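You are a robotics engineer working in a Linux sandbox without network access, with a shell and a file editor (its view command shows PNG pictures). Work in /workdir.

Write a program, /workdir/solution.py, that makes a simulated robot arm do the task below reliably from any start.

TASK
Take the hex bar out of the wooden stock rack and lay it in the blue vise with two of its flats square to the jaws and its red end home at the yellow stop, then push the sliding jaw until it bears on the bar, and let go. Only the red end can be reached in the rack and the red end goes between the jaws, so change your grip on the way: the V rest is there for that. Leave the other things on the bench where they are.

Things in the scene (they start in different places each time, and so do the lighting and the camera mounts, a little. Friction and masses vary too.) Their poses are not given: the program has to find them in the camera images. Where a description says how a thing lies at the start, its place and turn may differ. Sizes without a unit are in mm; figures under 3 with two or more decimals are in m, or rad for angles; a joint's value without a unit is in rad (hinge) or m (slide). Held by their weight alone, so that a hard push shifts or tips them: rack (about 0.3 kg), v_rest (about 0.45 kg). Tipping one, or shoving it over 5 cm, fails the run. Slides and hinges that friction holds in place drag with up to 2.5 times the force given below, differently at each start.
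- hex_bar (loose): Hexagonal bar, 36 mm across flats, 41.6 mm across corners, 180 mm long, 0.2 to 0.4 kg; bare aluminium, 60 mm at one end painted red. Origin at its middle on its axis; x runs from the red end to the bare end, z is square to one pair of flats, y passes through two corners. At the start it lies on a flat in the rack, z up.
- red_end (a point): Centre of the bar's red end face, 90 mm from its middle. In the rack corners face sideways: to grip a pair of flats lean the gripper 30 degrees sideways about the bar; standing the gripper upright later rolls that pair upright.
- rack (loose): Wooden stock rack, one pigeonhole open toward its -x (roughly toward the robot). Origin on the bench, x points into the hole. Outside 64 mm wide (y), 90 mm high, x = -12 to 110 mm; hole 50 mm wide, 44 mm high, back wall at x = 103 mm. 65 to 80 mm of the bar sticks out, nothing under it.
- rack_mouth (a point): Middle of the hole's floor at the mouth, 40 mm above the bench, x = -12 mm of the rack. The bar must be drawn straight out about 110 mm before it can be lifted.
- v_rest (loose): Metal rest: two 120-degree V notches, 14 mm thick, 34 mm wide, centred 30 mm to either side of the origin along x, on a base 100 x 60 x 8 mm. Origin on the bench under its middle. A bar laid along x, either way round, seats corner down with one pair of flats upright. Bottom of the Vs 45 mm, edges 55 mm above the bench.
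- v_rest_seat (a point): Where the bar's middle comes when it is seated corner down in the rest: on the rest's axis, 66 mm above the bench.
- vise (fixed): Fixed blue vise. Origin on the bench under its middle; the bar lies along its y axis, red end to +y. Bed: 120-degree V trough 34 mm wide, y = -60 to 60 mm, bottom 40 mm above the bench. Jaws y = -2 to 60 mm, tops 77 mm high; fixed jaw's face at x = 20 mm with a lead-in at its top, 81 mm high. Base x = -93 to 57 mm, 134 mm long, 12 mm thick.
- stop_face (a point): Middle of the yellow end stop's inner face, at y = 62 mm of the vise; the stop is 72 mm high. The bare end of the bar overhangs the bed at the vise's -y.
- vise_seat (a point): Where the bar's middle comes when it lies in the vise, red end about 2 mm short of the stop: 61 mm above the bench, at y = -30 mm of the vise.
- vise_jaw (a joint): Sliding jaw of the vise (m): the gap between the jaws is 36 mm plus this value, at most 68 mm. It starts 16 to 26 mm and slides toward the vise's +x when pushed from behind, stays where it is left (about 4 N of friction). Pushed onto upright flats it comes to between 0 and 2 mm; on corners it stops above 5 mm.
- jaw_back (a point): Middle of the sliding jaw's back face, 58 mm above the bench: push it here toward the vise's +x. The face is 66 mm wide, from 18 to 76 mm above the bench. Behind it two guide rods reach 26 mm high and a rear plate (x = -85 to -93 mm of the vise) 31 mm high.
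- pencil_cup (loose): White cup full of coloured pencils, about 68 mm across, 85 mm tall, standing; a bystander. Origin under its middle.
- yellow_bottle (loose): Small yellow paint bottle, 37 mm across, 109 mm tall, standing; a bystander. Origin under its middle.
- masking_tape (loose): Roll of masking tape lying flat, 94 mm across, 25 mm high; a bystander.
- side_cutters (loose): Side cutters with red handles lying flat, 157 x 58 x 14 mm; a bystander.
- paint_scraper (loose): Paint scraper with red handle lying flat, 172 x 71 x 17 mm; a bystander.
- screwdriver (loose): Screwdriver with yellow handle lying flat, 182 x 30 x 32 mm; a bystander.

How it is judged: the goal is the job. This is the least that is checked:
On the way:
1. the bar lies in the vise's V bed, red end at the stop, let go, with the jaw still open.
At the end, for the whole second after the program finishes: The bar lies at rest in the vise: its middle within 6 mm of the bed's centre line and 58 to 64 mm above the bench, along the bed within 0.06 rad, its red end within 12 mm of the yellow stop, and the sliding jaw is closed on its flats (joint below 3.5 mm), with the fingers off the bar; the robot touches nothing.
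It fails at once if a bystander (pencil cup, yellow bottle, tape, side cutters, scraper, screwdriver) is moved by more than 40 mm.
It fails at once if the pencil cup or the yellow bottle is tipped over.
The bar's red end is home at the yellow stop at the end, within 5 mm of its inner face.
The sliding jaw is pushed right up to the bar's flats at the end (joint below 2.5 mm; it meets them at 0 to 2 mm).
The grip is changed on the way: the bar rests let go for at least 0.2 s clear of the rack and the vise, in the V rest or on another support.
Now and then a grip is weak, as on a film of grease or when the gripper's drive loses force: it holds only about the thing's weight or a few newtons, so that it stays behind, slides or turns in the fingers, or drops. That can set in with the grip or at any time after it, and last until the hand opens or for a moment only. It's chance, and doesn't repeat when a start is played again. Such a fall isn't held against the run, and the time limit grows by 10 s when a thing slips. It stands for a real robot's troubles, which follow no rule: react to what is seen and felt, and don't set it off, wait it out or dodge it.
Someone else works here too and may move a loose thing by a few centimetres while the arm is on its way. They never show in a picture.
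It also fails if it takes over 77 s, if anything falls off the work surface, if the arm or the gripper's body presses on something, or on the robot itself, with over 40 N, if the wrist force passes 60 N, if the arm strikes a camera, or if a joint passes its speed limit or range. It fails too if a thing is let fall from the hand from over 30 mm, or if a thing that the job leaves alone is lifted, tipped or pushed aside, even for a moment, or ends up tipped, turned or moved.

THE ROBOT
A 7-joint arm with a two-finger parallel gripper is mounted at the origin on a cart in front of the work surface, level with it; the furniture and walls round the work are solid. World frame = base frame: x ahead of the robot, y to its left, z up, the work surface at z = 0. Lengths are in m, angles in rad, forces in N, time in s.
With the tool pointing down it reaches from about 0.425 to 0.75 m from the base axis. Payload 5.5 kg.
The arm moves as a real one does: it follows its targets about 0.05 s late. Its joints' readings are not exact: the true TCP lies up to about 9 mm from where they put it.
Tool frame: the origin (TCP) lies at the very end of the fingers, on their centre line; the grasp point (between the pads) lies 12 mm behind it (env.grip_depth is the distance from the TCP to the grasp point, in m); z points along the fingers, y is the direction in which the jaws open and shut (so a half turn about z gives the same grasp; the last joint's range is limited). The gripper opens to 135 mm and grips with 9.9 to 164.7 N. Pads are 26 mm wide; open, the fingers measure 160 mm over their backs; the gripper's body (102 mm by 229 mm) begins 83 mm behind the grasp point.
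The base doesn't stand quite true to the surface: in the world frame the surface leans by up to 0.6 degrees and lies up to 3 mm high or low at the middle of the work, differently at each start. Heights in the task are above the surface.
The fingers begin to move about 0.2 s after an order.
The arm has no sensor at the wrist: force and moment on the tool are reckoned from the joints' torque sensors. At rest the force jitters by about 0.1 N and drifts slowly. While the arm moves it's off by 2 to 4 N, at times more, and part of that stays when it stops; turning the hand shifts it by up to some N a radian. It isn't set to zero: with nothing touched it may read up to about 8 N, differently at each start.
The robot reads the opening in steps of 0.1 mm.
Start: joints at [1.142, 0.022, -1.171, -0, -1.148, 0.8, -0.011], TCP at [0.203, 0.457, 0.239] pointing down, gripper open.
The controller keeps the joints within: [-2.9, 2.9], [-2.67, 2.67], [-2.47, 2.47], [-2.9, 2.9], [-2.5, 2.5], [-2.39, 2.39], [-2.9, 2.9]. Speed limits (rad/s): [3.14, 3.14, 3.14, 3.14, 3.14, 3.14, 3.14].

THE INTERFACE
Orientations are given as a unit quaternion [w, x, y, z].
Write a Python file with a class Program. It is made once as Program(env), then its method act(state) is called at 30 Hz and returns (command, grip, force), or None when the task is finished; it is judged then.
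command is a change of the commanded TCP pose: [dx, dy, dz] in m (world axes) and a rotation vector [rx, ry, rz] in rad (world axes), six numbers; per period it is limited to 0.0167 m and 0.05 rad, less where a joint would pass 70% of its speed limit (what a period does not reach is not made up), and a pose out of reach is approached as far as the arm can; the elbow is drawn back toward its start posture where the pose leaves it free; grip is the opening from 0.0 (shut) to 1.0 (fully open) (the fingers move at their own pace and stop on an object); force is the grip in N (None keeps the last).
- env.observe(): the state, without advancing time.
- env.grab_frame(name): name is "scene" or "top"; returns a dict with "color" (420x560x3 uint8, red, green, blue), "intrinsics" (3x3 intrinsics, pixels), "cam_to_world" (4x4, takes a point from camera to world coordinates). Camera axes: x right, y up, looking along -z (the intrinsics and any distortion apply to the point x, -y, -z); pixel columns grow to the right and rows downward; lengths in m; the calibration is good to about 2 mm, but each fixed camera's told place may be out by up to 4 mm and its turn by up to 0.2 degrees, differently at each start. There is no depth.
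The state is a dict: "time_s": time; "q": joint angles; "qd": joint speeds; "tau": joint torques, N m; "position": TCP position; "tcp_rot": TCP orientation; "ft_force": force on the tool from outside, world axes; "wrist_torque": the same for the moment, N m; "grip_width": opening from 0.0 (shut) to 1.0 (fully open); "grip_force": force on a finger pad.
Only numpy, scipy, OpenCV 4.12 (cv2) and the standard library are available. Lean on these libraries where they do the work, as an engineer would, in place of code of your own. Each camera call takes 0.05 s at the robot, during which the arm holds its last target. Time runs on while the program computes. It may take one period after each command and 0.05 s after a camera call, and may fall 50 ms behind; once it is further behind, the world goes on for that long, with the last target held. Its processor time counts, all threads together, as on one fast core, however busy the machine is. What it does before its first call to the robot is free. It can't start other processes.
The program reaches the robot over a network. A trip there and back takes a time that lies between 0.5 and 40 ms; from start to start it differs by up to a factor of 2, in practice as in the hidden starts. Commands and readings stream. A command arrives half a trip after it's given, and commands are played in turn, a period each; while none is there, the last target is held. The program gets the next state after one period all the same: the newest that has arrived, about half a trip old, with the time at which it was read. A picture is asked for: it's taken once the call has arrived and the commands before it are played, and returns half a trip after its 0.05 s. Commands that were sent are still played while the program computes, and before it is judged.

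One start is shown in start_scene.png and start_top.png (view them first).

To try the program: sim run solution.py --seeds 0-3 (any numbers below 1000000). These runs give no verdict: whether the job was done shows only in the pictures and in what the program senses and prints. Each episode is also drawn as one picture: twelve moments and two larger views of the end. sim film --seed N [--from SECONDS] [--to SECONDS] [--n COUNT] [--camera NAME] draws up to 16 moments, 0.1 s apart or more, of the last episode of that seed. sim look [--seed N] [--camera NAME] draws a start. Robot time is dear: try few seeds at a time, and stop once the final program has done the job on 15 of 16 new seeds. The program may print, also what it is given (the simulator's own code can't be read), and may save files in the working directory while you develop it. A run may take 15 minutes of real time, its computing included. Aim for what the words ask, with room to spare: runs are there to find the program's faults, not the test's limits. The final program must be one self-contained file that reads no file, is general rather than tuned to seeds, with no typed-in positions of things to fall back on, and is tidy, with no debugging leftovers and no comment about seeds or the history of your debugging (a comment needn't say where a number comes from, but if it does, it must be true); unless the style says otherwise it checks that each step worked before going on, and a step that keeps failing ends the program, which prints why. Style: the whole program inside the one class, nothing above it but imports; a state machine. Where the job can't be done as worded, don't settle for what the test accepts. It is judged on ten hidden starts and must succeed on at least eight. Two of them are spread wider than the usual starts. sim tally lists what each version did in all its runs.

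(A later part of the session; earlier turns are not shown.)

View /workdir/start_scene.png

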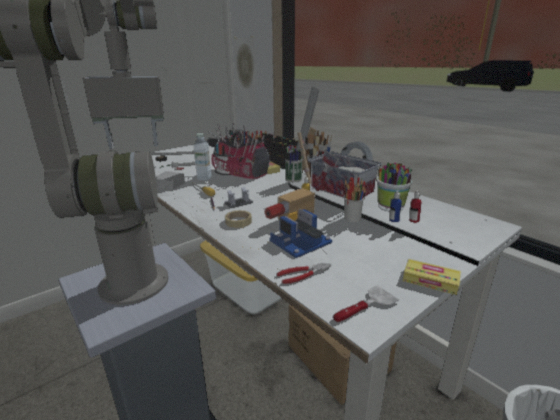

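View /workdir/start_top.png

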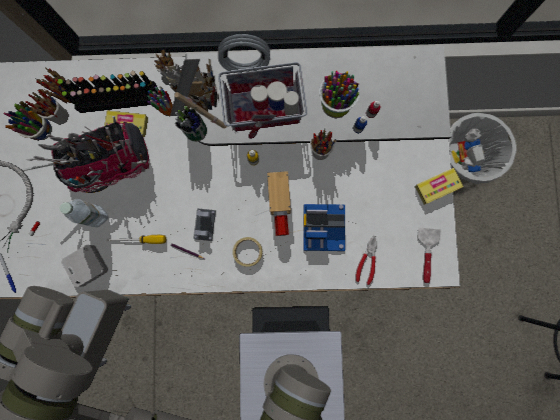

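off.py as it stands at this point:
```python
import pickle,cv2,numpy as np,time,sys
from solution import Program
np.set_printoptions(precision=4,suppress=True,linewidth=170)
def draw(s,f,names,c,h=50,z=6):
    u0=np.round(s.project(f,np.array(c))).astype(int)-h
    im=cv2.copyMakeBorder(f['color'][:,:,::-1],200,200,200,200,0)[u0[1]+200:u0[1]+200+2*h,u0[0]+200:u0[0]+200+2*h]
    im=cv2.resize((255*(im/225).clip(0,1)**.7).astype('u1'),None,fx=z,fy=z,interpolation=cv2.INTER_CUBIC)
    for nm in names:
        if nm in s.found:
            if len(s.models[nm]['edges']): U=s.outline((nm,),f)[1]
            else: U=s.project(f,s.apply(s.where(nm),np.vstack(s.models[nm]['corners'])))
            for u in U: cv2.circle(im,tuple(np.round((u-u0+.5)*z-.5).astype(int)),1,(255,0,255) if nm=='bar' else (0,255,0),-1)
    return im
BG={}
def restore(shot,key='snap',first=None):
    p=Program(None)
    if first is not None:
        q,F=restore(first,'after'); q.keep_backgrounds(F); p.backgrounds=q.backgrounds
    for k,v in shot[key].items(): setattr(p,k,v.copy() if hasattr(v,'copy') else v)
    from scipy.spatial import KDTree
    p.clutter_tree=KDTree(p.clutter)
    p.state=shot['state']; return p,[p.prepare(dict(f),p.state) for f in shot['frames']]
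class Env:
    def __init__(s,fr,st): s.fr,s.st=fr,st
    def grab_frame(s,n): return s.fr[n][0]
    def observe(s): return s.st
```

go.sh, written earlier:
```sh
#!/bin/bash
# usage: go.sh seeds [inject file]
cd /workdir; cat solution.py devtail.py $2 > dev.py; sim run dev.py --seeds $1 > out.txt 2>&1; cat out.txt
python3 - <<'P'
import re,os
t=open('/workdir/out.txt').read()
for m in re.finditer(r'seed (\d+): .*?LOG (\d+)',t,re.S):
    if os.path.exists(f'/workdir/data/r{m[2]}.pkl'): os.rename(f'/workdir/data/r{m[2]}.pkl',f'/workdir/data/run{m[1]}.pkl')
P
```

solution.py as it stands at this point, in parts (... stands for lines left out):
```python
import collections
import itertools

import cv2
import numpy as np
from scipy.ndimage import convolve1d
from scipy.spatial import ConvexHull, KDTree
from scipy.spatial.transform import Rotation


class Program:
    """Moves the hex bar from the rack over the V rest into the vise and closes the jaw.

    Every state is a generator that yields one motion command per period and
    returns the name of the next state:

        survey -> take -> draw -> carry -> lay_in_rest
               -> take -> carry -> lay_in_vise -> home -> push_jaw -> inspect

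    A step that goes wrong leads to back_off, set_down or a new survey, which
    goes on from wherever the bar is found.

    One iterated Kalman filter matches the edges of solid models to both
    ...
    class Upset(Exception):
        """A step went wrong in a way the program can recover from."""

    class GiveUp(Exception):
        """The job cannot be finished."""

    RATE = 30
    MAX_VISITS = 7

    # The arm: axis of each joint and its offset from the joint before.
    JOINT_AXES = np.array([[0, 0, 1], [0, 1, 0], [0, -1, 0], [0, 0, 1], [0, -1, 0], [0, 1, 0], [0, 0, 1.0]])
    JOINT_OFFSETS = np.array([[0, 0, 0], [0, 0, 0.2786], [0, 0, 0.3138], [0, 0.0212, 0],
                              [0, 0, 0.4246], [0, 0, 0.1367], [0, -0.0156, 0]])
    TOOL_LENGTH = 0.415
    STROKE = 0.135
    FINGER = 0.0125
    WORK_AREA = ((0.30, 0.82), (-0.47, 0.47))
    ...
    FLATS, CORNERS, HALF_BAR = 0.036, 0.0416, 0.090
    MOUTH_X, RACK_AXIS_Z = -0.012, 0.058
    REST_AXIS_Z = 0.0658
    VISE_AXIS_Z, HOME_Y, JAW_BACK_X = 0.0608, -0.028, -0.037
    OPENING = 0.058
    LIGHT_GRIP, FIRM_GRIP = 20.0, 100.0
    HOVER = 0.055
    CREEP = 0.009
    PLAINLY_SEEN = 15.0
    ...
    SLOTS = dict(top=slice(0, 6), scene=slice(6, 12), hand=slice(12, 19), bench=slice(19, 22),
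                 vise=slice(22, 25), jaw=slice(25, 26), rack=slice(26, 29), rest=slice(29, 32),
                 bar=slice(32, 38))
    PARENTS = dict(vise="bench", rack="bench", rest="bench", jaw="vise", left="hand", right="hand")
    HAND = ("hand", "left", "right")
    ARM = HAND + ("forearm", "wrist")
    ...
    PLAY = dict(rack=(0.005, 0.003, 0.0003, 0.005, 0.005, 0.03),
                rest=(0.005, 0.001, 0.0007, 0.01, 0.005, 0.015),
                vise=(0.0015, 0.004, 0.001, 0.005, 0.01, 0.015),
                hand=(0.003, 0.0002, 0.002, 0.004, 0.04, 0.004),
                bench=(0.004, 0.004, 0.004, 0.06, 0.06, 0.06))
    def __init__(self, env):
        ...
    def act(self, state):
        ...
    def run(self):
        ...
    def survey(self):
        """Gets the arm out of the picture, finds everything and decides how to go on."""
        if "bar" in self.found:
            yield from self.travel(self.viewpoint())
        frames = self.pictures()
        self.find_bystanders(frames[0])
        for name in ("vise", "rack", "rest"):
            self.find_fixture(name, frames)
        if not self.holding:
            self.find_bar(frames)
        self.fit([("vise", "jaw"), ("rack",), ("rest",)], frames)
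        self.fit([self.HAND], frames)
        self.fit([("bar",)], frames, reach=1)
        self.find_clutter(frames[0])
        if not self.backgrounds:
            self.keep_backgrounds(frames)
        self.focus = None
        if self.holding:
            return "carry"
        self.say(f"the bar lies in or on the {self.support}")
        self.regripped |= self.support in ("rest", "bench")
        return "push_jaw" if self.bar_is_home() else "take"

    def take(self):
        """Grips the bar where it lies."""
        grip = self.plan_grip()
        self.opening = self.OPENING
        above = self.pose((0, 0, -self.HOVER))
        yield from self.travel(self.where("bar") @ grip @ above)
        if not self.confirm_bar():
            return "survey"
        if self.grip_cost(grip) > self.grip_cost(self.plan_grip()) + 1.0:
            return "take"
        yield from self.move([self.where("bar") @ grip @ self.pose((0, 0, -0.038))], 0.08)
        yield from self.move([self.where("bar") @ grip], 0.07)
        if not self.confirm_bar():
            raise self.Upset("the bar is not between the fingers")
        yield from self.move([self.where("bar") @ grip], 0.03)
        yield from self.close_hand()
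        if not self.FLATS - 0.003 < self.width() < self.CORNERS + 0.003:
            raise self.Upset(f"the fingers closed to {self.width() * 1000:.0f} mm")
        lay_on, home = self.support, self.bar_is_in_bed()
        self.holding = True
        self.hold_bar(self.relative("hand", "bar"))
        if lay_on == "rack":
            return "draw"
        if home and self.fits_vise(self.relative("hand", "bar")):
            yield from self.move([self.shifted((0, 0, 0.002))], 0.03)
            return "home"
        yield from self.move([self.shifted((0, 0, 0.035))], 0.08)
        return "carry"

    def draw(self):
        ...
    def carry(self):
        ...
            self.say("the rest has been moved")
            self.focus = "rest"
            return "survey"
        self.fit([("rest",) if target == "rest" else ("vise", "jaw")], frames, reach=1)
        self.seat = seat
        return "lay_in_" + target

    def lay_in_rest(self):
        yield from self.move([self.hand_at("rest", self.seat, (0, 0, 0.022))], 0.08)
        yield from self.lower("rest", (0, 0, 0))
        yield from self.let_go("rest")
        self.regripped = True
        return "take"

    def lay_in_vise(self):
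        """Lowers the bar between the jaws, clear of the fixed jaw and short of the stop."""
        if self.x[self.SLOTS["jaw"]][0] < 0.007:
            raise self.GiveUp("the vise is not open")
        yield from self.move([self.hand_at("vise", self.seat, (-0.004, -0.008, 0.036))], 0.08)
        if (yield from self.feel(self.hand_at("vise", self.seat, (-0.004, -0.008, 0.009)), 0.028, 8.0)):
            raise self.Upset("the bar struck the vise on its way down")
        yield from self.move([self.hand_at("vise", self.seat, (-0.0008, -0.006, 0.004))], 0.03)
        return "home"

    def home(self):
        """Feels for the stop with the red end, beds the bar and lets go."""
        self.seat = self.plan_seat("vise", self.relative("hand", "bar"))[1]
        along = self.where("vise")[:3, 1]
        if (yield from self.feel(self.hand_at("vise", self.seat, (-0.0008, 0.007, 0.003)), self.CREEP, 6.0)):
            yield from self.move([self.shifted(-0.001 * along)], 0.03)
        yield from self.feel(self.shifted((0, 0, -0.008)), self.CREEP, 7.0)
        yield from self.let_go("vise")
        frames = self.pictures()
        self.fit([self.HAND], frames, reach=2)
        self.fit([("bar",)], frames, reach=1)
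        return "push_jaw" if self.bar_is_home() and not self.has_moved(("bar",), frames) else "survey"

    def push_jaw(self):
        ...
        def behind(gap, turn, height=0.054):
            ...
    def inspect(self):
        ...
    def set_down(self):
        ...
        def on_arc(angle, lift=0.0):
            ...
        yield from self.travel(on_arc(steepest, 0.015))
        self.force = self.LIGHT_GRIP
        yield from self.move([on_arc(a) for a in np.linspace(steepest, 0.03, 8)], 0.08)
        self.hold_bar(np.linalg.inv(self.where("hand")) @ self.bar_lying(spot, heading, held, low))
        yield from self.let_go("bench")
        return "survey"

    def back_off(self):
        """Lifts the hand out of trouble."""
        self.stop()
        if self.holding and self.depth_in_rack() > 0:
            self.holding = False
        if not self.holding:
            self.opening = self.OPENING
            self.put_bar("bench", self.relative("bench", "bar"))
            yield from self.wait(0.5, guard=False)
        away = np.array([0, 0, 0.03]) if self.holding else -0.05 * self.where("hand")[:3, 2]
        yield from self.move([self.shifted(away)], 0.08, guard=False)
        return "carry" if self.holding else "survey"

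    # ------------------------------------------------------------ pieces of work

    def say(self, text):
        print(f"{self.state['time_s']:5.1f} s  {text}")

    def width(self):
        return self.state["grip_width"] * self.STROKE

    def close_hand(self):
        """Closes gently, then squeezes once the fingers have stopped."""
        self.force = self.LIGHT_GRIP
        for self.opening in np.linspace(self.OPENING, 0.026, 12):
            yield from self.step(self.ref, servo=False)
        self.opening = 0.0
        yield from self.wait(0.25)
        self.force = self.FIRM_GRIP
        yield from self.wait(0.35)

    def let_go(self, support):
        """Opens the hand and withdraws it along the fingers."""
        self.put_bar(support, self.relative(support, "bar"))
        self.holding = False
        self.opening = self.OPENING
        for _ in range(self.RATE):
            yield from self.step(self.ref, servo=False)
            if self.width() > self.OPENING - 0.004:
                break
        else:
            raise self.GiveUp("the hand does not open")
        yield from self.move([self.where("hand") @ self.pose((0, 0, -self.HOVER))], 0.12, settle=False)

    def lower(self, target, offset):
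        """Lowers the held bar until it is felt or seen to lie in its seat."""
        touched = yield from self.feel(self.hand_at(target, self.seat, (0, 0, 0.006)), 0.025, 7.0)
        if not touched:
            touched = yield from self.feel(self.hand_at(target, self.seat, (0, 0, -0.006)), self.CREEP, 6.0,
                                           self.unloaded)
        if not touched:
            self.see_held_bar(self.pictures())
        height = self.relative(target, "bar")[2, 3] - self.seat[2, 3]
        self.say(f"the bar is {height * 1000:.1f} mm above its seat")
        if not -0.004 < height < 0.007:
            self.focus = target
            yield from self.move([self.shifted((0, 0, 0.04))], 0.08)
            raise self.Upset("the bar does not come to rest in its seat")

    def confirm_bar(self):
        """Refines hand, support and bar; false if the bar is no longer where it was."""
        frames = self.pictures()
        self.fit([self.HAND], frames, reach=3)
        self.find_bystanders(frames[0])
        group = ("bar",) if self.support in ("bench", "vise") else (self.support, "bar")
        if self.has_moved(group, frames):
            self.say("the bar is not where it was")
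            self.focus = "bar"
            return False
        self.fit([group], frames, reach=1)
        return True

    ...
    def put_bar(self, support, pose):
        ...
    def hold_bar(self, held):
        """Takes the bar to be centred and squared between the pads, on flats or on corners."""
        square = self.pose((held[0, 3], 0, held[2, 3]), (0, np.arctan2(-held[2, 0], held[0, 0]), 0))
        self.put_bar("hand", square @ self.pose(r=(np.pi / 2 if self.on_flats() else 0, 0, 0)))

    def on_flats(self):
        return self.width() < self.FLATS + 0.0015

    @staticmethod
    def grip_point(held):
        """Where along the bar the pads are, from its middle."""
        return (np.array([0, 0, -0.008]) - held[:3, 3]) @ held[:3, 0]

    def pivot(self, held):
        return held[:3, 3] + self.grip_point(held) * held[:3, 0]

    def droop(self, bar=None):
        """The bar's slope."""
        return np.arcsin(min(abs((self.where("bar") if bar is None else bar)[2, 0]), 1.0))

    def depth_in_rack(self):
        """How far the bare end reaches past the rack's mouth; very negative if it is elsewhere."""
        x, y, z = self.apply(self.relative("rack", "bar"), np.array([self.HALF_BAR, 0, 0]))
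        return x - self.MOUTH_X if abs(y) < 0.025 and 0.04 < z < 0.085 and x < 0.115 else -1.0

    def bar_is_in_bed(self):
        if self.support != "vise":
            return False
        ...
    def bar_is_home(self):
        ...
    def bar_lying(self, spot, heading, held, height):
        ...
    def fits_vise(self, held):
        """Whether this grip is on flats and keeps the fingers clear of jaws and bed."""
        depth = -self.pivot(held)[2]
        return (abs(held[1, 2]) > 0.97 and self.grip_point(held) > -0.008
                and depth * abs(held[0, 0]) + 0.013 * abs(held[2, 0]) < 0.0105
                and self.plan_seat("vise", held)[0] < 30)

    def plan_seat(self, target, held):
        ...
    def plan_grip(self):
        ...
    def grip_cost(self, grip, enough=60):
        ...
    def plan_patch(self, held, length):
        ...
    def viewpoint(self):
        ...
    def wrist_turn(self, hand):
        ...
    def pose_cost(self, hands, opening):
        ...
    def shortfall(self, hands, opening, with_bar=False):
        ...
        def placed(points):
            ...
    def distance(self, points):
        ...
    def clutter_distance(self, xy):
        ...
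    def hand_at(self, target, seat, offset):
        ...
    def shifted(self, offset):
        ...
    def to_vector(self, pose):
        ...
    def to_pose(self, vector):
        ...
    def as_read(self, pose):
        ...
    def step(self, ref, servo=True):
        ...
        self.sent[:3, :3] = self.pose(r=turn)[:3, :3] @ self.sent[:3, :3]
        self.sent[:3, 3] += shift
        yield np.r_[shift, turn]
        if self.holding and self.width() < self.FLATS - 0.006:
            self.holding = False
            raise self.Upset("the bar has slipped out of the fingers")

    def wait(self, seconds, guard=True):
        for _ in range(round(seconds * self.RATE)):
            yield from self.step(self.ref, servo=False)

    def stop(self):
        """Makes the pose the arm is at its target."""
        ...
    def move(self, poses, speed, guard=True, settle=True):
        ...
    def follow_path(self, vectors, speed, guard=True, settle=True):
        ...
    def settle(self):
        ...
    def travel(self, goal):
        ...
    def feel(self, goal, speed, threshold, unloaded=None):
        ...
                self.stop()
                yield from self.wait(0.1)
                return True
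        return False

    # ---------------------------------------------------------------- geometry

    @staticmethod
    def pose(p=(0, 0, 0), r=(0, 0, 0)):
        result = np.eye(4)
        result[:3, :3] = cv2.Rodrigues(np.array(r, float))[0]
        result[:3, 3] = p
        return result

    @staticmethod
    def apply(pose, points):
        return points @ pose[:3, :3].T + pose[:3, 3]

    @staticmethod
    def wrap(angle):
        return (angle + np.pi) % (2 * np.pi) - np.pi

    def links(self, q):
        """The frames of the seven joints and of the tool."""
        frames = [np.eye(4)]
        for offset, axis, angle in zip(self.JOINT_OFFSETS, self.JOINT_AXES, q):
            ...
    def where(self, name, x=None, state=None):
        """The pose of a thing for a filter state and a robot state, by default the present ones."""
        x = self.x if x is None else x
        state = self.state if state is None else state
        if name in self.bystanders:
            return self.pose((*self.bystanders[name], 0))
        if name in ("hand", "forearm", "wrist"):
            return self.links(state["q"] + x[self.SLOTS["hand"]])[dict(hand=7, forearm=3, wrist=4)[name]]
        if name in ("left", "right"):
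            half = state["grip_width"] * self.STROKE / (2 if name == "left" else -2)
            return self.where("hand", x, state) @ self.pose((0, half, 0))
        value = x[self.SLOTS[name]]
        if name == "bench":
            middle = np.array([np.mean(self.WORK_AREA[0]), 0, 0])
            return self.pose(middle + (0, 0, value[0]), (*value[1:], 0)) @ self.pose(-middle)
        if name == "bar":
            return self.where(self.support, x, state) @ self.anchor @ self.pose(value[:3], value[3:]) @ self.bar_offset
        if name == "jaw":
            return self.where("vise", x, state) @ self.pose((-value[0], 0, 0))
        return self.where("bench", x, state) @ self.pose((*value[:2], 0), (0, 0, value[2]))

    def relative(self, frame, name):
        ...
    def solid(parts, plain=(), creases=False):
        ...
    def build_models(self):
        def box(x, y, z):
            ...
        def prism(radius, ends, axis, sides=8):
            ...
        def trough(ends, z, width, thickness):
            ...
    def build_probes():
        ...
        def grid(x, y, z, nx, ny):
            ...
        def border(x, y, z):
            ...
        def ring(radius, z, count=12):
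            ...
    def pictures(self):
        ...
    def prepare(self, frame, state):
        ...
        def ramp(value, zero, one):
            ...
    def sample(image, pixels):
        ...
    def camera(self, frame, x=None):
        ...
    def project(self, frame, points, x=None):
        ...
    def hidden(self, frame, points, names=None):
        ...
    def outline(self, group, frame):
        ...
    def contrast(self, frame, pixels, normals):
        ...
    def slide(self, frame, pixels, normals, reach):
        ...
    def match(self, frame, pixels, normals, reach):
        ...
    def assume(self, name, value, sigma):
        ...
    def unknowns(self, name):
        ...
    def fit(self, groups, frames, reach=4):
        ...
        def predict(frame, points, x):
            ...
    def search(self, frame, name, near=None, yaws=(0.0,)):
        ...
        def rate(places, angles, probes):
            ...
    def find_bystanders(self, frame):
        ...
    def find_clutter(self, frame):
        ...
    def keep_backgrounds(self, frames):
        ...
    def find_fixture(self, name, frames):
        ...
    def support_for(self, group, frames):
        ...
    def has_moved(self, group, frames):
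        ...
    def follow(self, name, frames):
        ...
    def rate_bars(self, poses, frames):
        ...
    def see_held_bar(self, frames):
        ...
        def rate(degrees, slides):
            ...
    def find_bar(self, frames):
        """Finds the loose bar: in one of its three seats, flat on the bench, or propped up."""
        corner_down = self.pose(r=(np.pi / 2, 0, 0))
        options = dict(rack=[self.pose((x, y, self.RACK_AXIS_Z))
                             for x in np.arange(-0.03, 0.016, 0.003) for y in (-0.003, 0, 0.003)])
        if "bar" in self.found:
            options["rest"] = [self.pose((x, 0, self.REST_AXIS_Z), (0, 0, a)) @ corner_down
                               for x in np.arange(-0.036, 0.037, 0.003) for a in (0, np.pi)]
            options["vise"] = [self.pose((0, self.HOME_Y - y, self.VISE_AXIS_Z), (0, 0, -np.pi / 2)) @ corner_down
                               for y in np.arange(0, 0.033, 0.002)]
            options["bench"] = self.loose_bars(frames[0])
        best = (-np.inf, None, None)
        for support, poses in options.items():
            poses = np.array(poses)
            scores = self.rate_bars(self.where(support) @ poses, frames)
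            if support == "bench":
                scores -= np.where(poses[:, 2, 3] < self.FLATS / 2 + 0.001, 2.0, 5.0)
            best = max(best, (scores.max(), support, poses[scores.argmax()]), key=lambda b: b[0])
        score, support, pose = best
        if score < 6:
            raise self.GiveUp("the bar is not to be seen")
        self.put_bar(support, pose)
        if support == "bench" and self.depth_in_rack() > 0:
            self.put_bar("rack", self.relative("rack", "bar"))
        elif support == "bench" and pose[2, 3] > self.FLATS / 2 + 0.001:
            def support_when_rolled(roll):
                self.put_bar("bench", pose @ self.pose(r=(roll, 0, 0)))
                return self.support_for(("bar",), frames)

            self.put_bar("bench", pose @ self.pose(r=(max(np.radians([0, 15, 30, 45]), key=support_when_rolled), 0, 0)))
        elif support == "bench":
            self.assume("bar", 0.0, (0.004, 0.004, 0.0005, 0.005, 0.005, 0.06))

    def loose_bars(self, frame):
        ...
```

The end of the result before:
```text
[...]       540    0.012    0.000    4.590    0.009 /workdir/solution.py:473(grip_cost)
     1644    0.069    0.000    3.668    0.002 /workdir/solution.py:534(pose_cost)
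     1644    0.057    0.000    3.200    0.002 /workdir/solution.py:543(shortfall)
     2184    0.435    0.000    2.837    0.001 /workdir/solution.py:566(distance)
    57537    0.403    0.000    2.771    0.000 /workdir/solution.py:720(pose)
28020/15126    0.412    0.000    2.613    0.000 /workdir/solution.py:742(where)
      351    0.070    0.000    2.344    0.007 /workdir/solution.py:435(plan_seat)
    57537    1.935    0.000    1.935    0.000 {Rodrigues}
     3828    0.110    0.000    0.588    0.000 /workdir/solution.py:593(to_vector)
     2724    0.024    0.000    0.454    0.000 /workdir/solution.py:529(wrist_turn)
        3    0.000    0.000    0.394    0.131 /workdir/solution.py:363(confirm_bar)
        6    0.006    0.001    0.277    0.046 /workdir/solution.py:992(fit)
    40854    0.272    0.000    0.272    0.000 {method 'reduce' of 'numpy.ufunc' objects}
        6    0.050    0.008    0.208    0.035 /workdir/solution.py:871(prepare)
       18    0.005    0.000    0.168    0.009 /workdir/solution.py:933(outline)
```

```bash
cd /workdir; python3 - <<'E'
s=open('solution.py').read()
a=s.index("    @staticmethod\n    def pose("); b=s.index("    @staticmethod\n    def apply")
s=s[:a]+'''    @staticmethod
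    @functools.lru_cache(maxsize=4096)
    def turned(x, y, z):
        result = np.eye(4)
        result[:3, :3] = cv2.Rodrigues(np.array([x, y, z], float))[0]
        return result

    def pose(self, p=(0, 0, 0), r=(0, 0, 0)):
        """The pose with a position and a rotation vector."""
        result = self.turned(*r).copy()
        result[:3, 3] = p
        return result

'''+s[b:]
s=s.replace("import itertools\n","import functools\nimport itertools\n")
s=s.replace("middle = np.array([np.mean(self.WORK_AREA[0]), 0, 0])","middle = np.array([sum(self.WORK_AREA[0]) / 2, 0, 0])")
open('solution.py','w').write(s)
E
export OMP_NUM_THREADS=1; python3 - <<'E'
from off import *
log,shots,msgs=pickle.load(open(f'data/run1.pkl','rb'))
p,F=restore(shots[7],'after'); bar=p.where('bar')
for roll in range(12):
  for flip in(0,np.pi):
    g=p.pose((.002,0,0),(roll*np.pi/6,0,0))@p.pose((0,0,.0075),(0,0,flip)); h=bar@g
    if h[2,2]<-.95:
        held=np.linalg.inv(g); print(p.pose_cost([h],.058),p.shortfall([h],None),p.shortfall([h],.058),p.fits_vise(held),p.plan_seat('vise',held)[0],p.wrist_turn(h),p.grip_point(held),p.pivot(held))
        s=p.plan_seat('vise',held)[1]; hv=p.where('vise')@s@g; print(p.shortfall([hv],None),p.to_vector(hv),p.wrist_turn(hv))
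print(p.regripped,p.support)
E
```

```text
1.9184123546431027 0.004765093739216474 0.004765093739216474 False 0.3750398821226376 2.5177566641149802 0.002 [ 0.      0.     -0.0075]
0.0 [0.5766 0.1805 0.0524 1.5913 0.0035 0.008 ] -1.291834188917282
1.9184123546431027 0.004765093739216474 0.004765093739216474 False 0.5936424021585186 -0.6238359894748124 0.002 [ 0.     -0.     -0.0075]
0.0 [ 0.5766  0.1805  0.0524 -1.5503  0.0035  0.008 ] 1.8497584646725116
True rest
```

```bash
cd /workdir; cat > ed.py <<'E'
class Ed:
    def __init__(s,f='solution.py'): s.f=f; s.s=open(f).read()
    def r(s,a,b):
        assert s.s.count(a)==1,(s.s.count(a),a); s.s=s.s.replace(a,b)
    def fn(s,name,new):
        a=s.s.index(f"    def {name}("); import re
        m=re.search(r"\n\n    (def |@|# ---)",s.s[a:]); b=a+m.start()+1 if m else len(s.s)
        s.s=s.s[:a]+new.strip('\n')+'\n'+s.s[b:]
    def w(s): open(s.f,'w').write(s.s)
E
python3 - <<'E'
from ed import Ed
e=Ed()
e.r("""        return (abs(held[1, 2]) > 0.97 and self.grip_point(held) > -0.008
                and depth * abs(held[0, 0]) + 0.013 * abs(held[2, 0]) < 0.0105""","""        return (np.cos(6 * np.arctan2(held[1, 1], held[1, 2])) > 0.5 and self.grip_point(held) > -0.008
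                and depth * abs(held[0, 0]) + 0.013 * abs(held[2, 0]) < 0.0115""")
e.r('''        if "bar" in self.found:
            yield from self.travel(self.viewpoint())
''','''        if self.backgrounds:
            yield from self.travel(self.viewpoint())
        if not self.holding:
            self.found.discard("bar")
''')
e.r('''        if "bar" in self.found:
            options["rest"]''','''        if self.backgrounds:
            options["rest"]''')
e.r('''        yield from self.move([self.where("bar") @ grip @ self.pose((0, 0, -0.038))], 0.08)
        yield from self.move([self.where("bar") @ grip], 0.07)
''','''        if self.support == "bench":
            yield from self.move([self.where("bar") @ grip @ self.pose((0, 0, -0.036))], 0.08)
            if (yield from self.feel(self.where("bar") @ grip, 0.025, 8.0)):
                raise self.Upset("the fingers struck something beside the bar")
        else:
            yield from self.move([self.where("bar") @ grip @ self.pose((0, 0, -back)) for back in (0.045, 0)], 0.07)
''')
e.r('''        lay_on, home = self.support, self.bar_is_in_bed()
        self.holding = True
        self.hold_bar(self.relative("hand", "bar"))
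        if lay_on == "rack":
            return "draw"
        if home and self.fits_vise(self.relative("hand", "bar")):
            yield from self.move([self.shifted((0, 0, 0.002))], 0.03)
            return "home"
        yield from self.move([self.shifted((0, 0, 0.035))], 0.08)
''','''        in_rack, in_bed = self.support == "rack", self.bar_is_in_bed()
        self.holding = True
        self.hold_bar(self.relative("hand", "bar"))
        if in_rack:
            return "draw"
        if in_bed and self.fits_vise(self.relative("hand", "bar")):
            yield from self.move([self.shifted((0, 0, 0.002))], 0.03)
            return "home"
        yield from self.move([self.shifted((0, 0, 0.04))], 0.08)
''')
e.fn("close_hand",'''
    def close_hand(self):
        """Closes gently, then squeezes, giving way if the bar pushes the hand aside."""
        unloaded = np.mean(self.forces, axis=0)
        openings = np.r_[np.linspace(self.OPENING, 0.026, 12), np.zeros(20)]
        forces = np.r_[np.full(18, self.LIGHT_GRIP), np.linspace(self.LIGHT_GRIP, self.FIRM_GRIP, 6),
                       np.full(8, self.FIRM_GRIP)]
        for self.opening, self.force in zip(openings, forces):
            push = self.forces[-1] - unloaded
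            give = 0.001 * push / np.linalg.norm(push) * (np.linalg.norm(push) > 14)
            yield from self.step(self.ref + np.r_[give, 0, 0, 0], servo=False)
''')
e.fn("lay_in_rest",'''
    def lay_in_rest(self):
        """Lowers the bar until it is felt or seen to lie in the Vs, and lets go."""
        yield from self.move([self.hand_at("rest", self.seat, (0, 0, 0.022))], 0.08)
        touched = yield from self.feel(self.hand_at("rest", self.seat, (0, 0, 0.006)), 0.025, 7.0)
        if not touched:
            touched = yield from self.feel(self.hand_at("rest", self.seat, (0, 0, -0.006)), self.CREEP, 6.0,
                                           self.unloaded)
        if not touched:
            self.see_held_bar(self.pictures())
        height = self.relative("rest", "bar")[2, 3] - self.REST_AXIS_Z
        self.say(f"the bar stops {height * 1000:.1f} mm above its seat")
        if not -0.004 < height < 0.007:
            self.focus = "rest"
            raise self.Upset("the bar does not come down in the Vs")
        yield from self.let_go("rest")
        self.regripped = True
        return "take"
''')
a=e.s.index("    def lower("); b=e.s.index("    def confirm_bar"); e.s=e.s[:a]+e.s[b:]
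e.r('''            yield from self.move([self.shifted(-0.001 * along)], 0.03)
''','''            self.say(f"the stop is felt {(self.relative('vise', 'bar')[1, 3] - self.HOME_Y) * 1000:.1f} mm late")
            yield from self.move([self.shifted(-0.001 * along)], 0.03)
        else:
            self.see_held_bar(self.pictures())
            if self.relative("vise", "bar")[1, 3] < self.HOME_Y - 0.004:
                raise self.Upset("the red end does not reach the stop")
''')
e.r('''        yield from self.let_go("vise")
''','''        self.say(f"bedded at {self.relative('vise', 'bar')[:3, 3] * 1000}")
        yield from self.let_go("vise")
''')
e.fn("back_off",'''
    def back_off(self):
        """Lifts the hand out of trouble, leaving the bar behind if it is still in the rack."""
        self.stop()
        self.holding = self.holding and self.depth_in_rack() < 0
        if not self.holding:
            self.put_bar("bench", self.relative("bench", "bar"))
            if self.width() > self.FINGER:
                self.opening = self.OPENING
                yield from self.wait(0.5)
        away = np.array([0, 0, 0.04]) if self.holding else -self.HOVER * self.where("hand")[:3, 2]
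        yield from self.move([self.shifted(away)], 0.08, guard=False)
        return "carry" if self.holding and self.focus is None else "survey"
''')
e.r("def wait(self, seconds, guard=True):","def wait(self, seconds):")
e.r("MAX_VISITS = 7","MAX_VISITS = 10")
e.w()
E
./go.sh 0-3
```

```text
seed 0: stopped at 87.00 s: out of time (87.0 s, 5.66 s of it while the program computed)
  peaks (forces smoothed over 0.04 s; joint_speed as a share of its limit): {'wrist_N': 26.46, 'joint_speed': 0.34}
  printed:
    LOG f58c72f03e
      0.0 s  survey
      0.1 s  the bar lies in or on the rack
      0.1 s  take
      6.6 s  draw
     10.2 s  carry
     12.2 s  lay_in_rest
     14.8 s  the bar stops 0.9 mm above its seat
     15.8 s  take
     20.0 s  carry
     20.1 s  the bar has turned 107 degrees and slid -40 mm in the hand
     20.1 s  set_down
     25.0 s  survey
     28.1 s  the bar lies in or on the bench
     28.1 s  take
     31.3 s  the bar is not where it was
     31.3 s  survey
     33.2 s  the bar lies in or on the bench
     33.2 s  take
     37.8 s  take: the fingers struck something beside the bar
     37.8 s  back_off
     39.3 s  survey
     42.1 s  the bar lies in or on the bench
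     42.1 s  take
     50.3 s  carry
     52.4 s  lay_in_rest
     54.7 s  the bar stops 1.5 mm above its seat
     55.7 s  take
     60.5 s  carry
     60.6 s  the bar has turned 91 degrees and slid -50 mm in the hand
     60.6 s  set_down
     65.9 s  survey
     68.7 s  the bar lies in or on the bench
     68.7 s  take
     76.7 s  carry
     76.8 s  the bar has turned 4 degrees and slid 0 mm in the hand
     78.4 s  lay_in_rest
     80.7 s  the bar stops 1.8 mm above its seat
     81.6 s  take
     86.3 s  carry
     86.4 s  the bar has turned 92 degrees and slid -50 mm in the hand
     86.4 s  set_down
seed 1: ran (56.46 s, 2.02 s of it while the program computed)
  peaks (forces smoothed over 0.04 s; joint_speed as a share of its limit): {'wrist_N': 23.37, 'joint_speed': 0.48}
  printed:
    LOG b8baef80d1
      0.0 s  survey
      0.1 s  the bar lies in or on the rack
      0.1 s  take
      6.0 s  draw
      9.8 s  carry
     12.2 s  lay_in_rest
     14.7 s  the bar stops 1.3 mm above its seat
     15.7 s  take
     20.3 s  take: the bar has slipped out of the fingers
     20.3 s  back_off
     22.2 s  survey
     25.5 s  the bar lies in or on the rest
     25.5 s  take
     34.5 s  carry
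     40.5 s  lay_in_vise
     43.1 s  home
     43.9 s  the stop is felt -0.9 mm late
     44.8 s  bedded at [ 3.64262700e-03 -2.88672604e+01  6.24971589e+01]
     45.9 s  push_jaw
     51.8 s  the jaw bears at 1.5 mm
     53.3 s  inspect
     55.1 s  done: the bar is clamped in the vise
seed 2: ran (38.68 s, 1.8 s of it while the program computed)
  peaks (forces smoothed over 0.04 s; joint_speed as a share of its limit): {'wrist_N': 21.96, 'joint_speed': 0.34}
  printed:
    LOG 13497dc430
      0.0 s  survey
      0.1 s  the bar lies in or on the rack
      0.1 s  take
      6.0 s  draw
      9.3 s  carry
     11.5 s  lay_in_rest
     13.8 s  the bar stops 0.9 mm above its seat
     14.8 s  take
     19.1 s  carry
     21.7 s  lay_in_vise
     24.6 s  home
     25.7 s  the stop is felt 0.4 mm late
     26.5 s  bedded at [ -0.39995428 -27.97021726  63.02027055]
     27.6 s  push_jaw
     33.8 s  the jaw bears at 3.1 mm
     35.3 s  inspect
     37.3 s  done: the bar is clamped in the vise
seed 3: ran (41.64 s, 2.27 s of it while the program computed)
  peaks (forces smoothed over 0.04 s; joint_speed as a share of its limit): {'wrist_N': 21.9, 'joint_speed': 0.43}
  printed:
    LOG 81d456e0db
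      0.0 s  survey
      0.1 s  the bar lies in or on the rack
      0.1 s  take
      5.8 s  draw
      9.1 s  carry
     11.4 s  lay_in_rest
     13.8 s  the bar stops 1.2 mm above its seat
     14.7 s  take
     19.0 s  carry
     21.6 s  the bar has turned 4 degrees and slid 0 mm in the hand
     21.6 s  carry
     22.4 s  lay_in_vise
     24.6 s  home
     25.4 s  the stop is felt -1.0 mm late
     26.4 s  bedded at [ 3.63335144e-02 -2.98807426e+01  6.22964000e+01]
     27.5 s  survey
     31.0 s  the bar lies in or on the vise
     31.0 s  push_jaw
     36.9 s  the jaw bears at 2.4 mm
     38.5 s  inspect
     40.3 s  done: the bar is clamped in the vise
seed 0 drawn, picture: /workdir/pics/film_15_0.png
seed 1 drawn, picture: /workdir/pics/film_15_1.png
seed 2 drawn, picture: /workdir/pics/film_15_2.png
seed 3 drawn, picture: /workdir/pics/film_15_3.png
4 run
```

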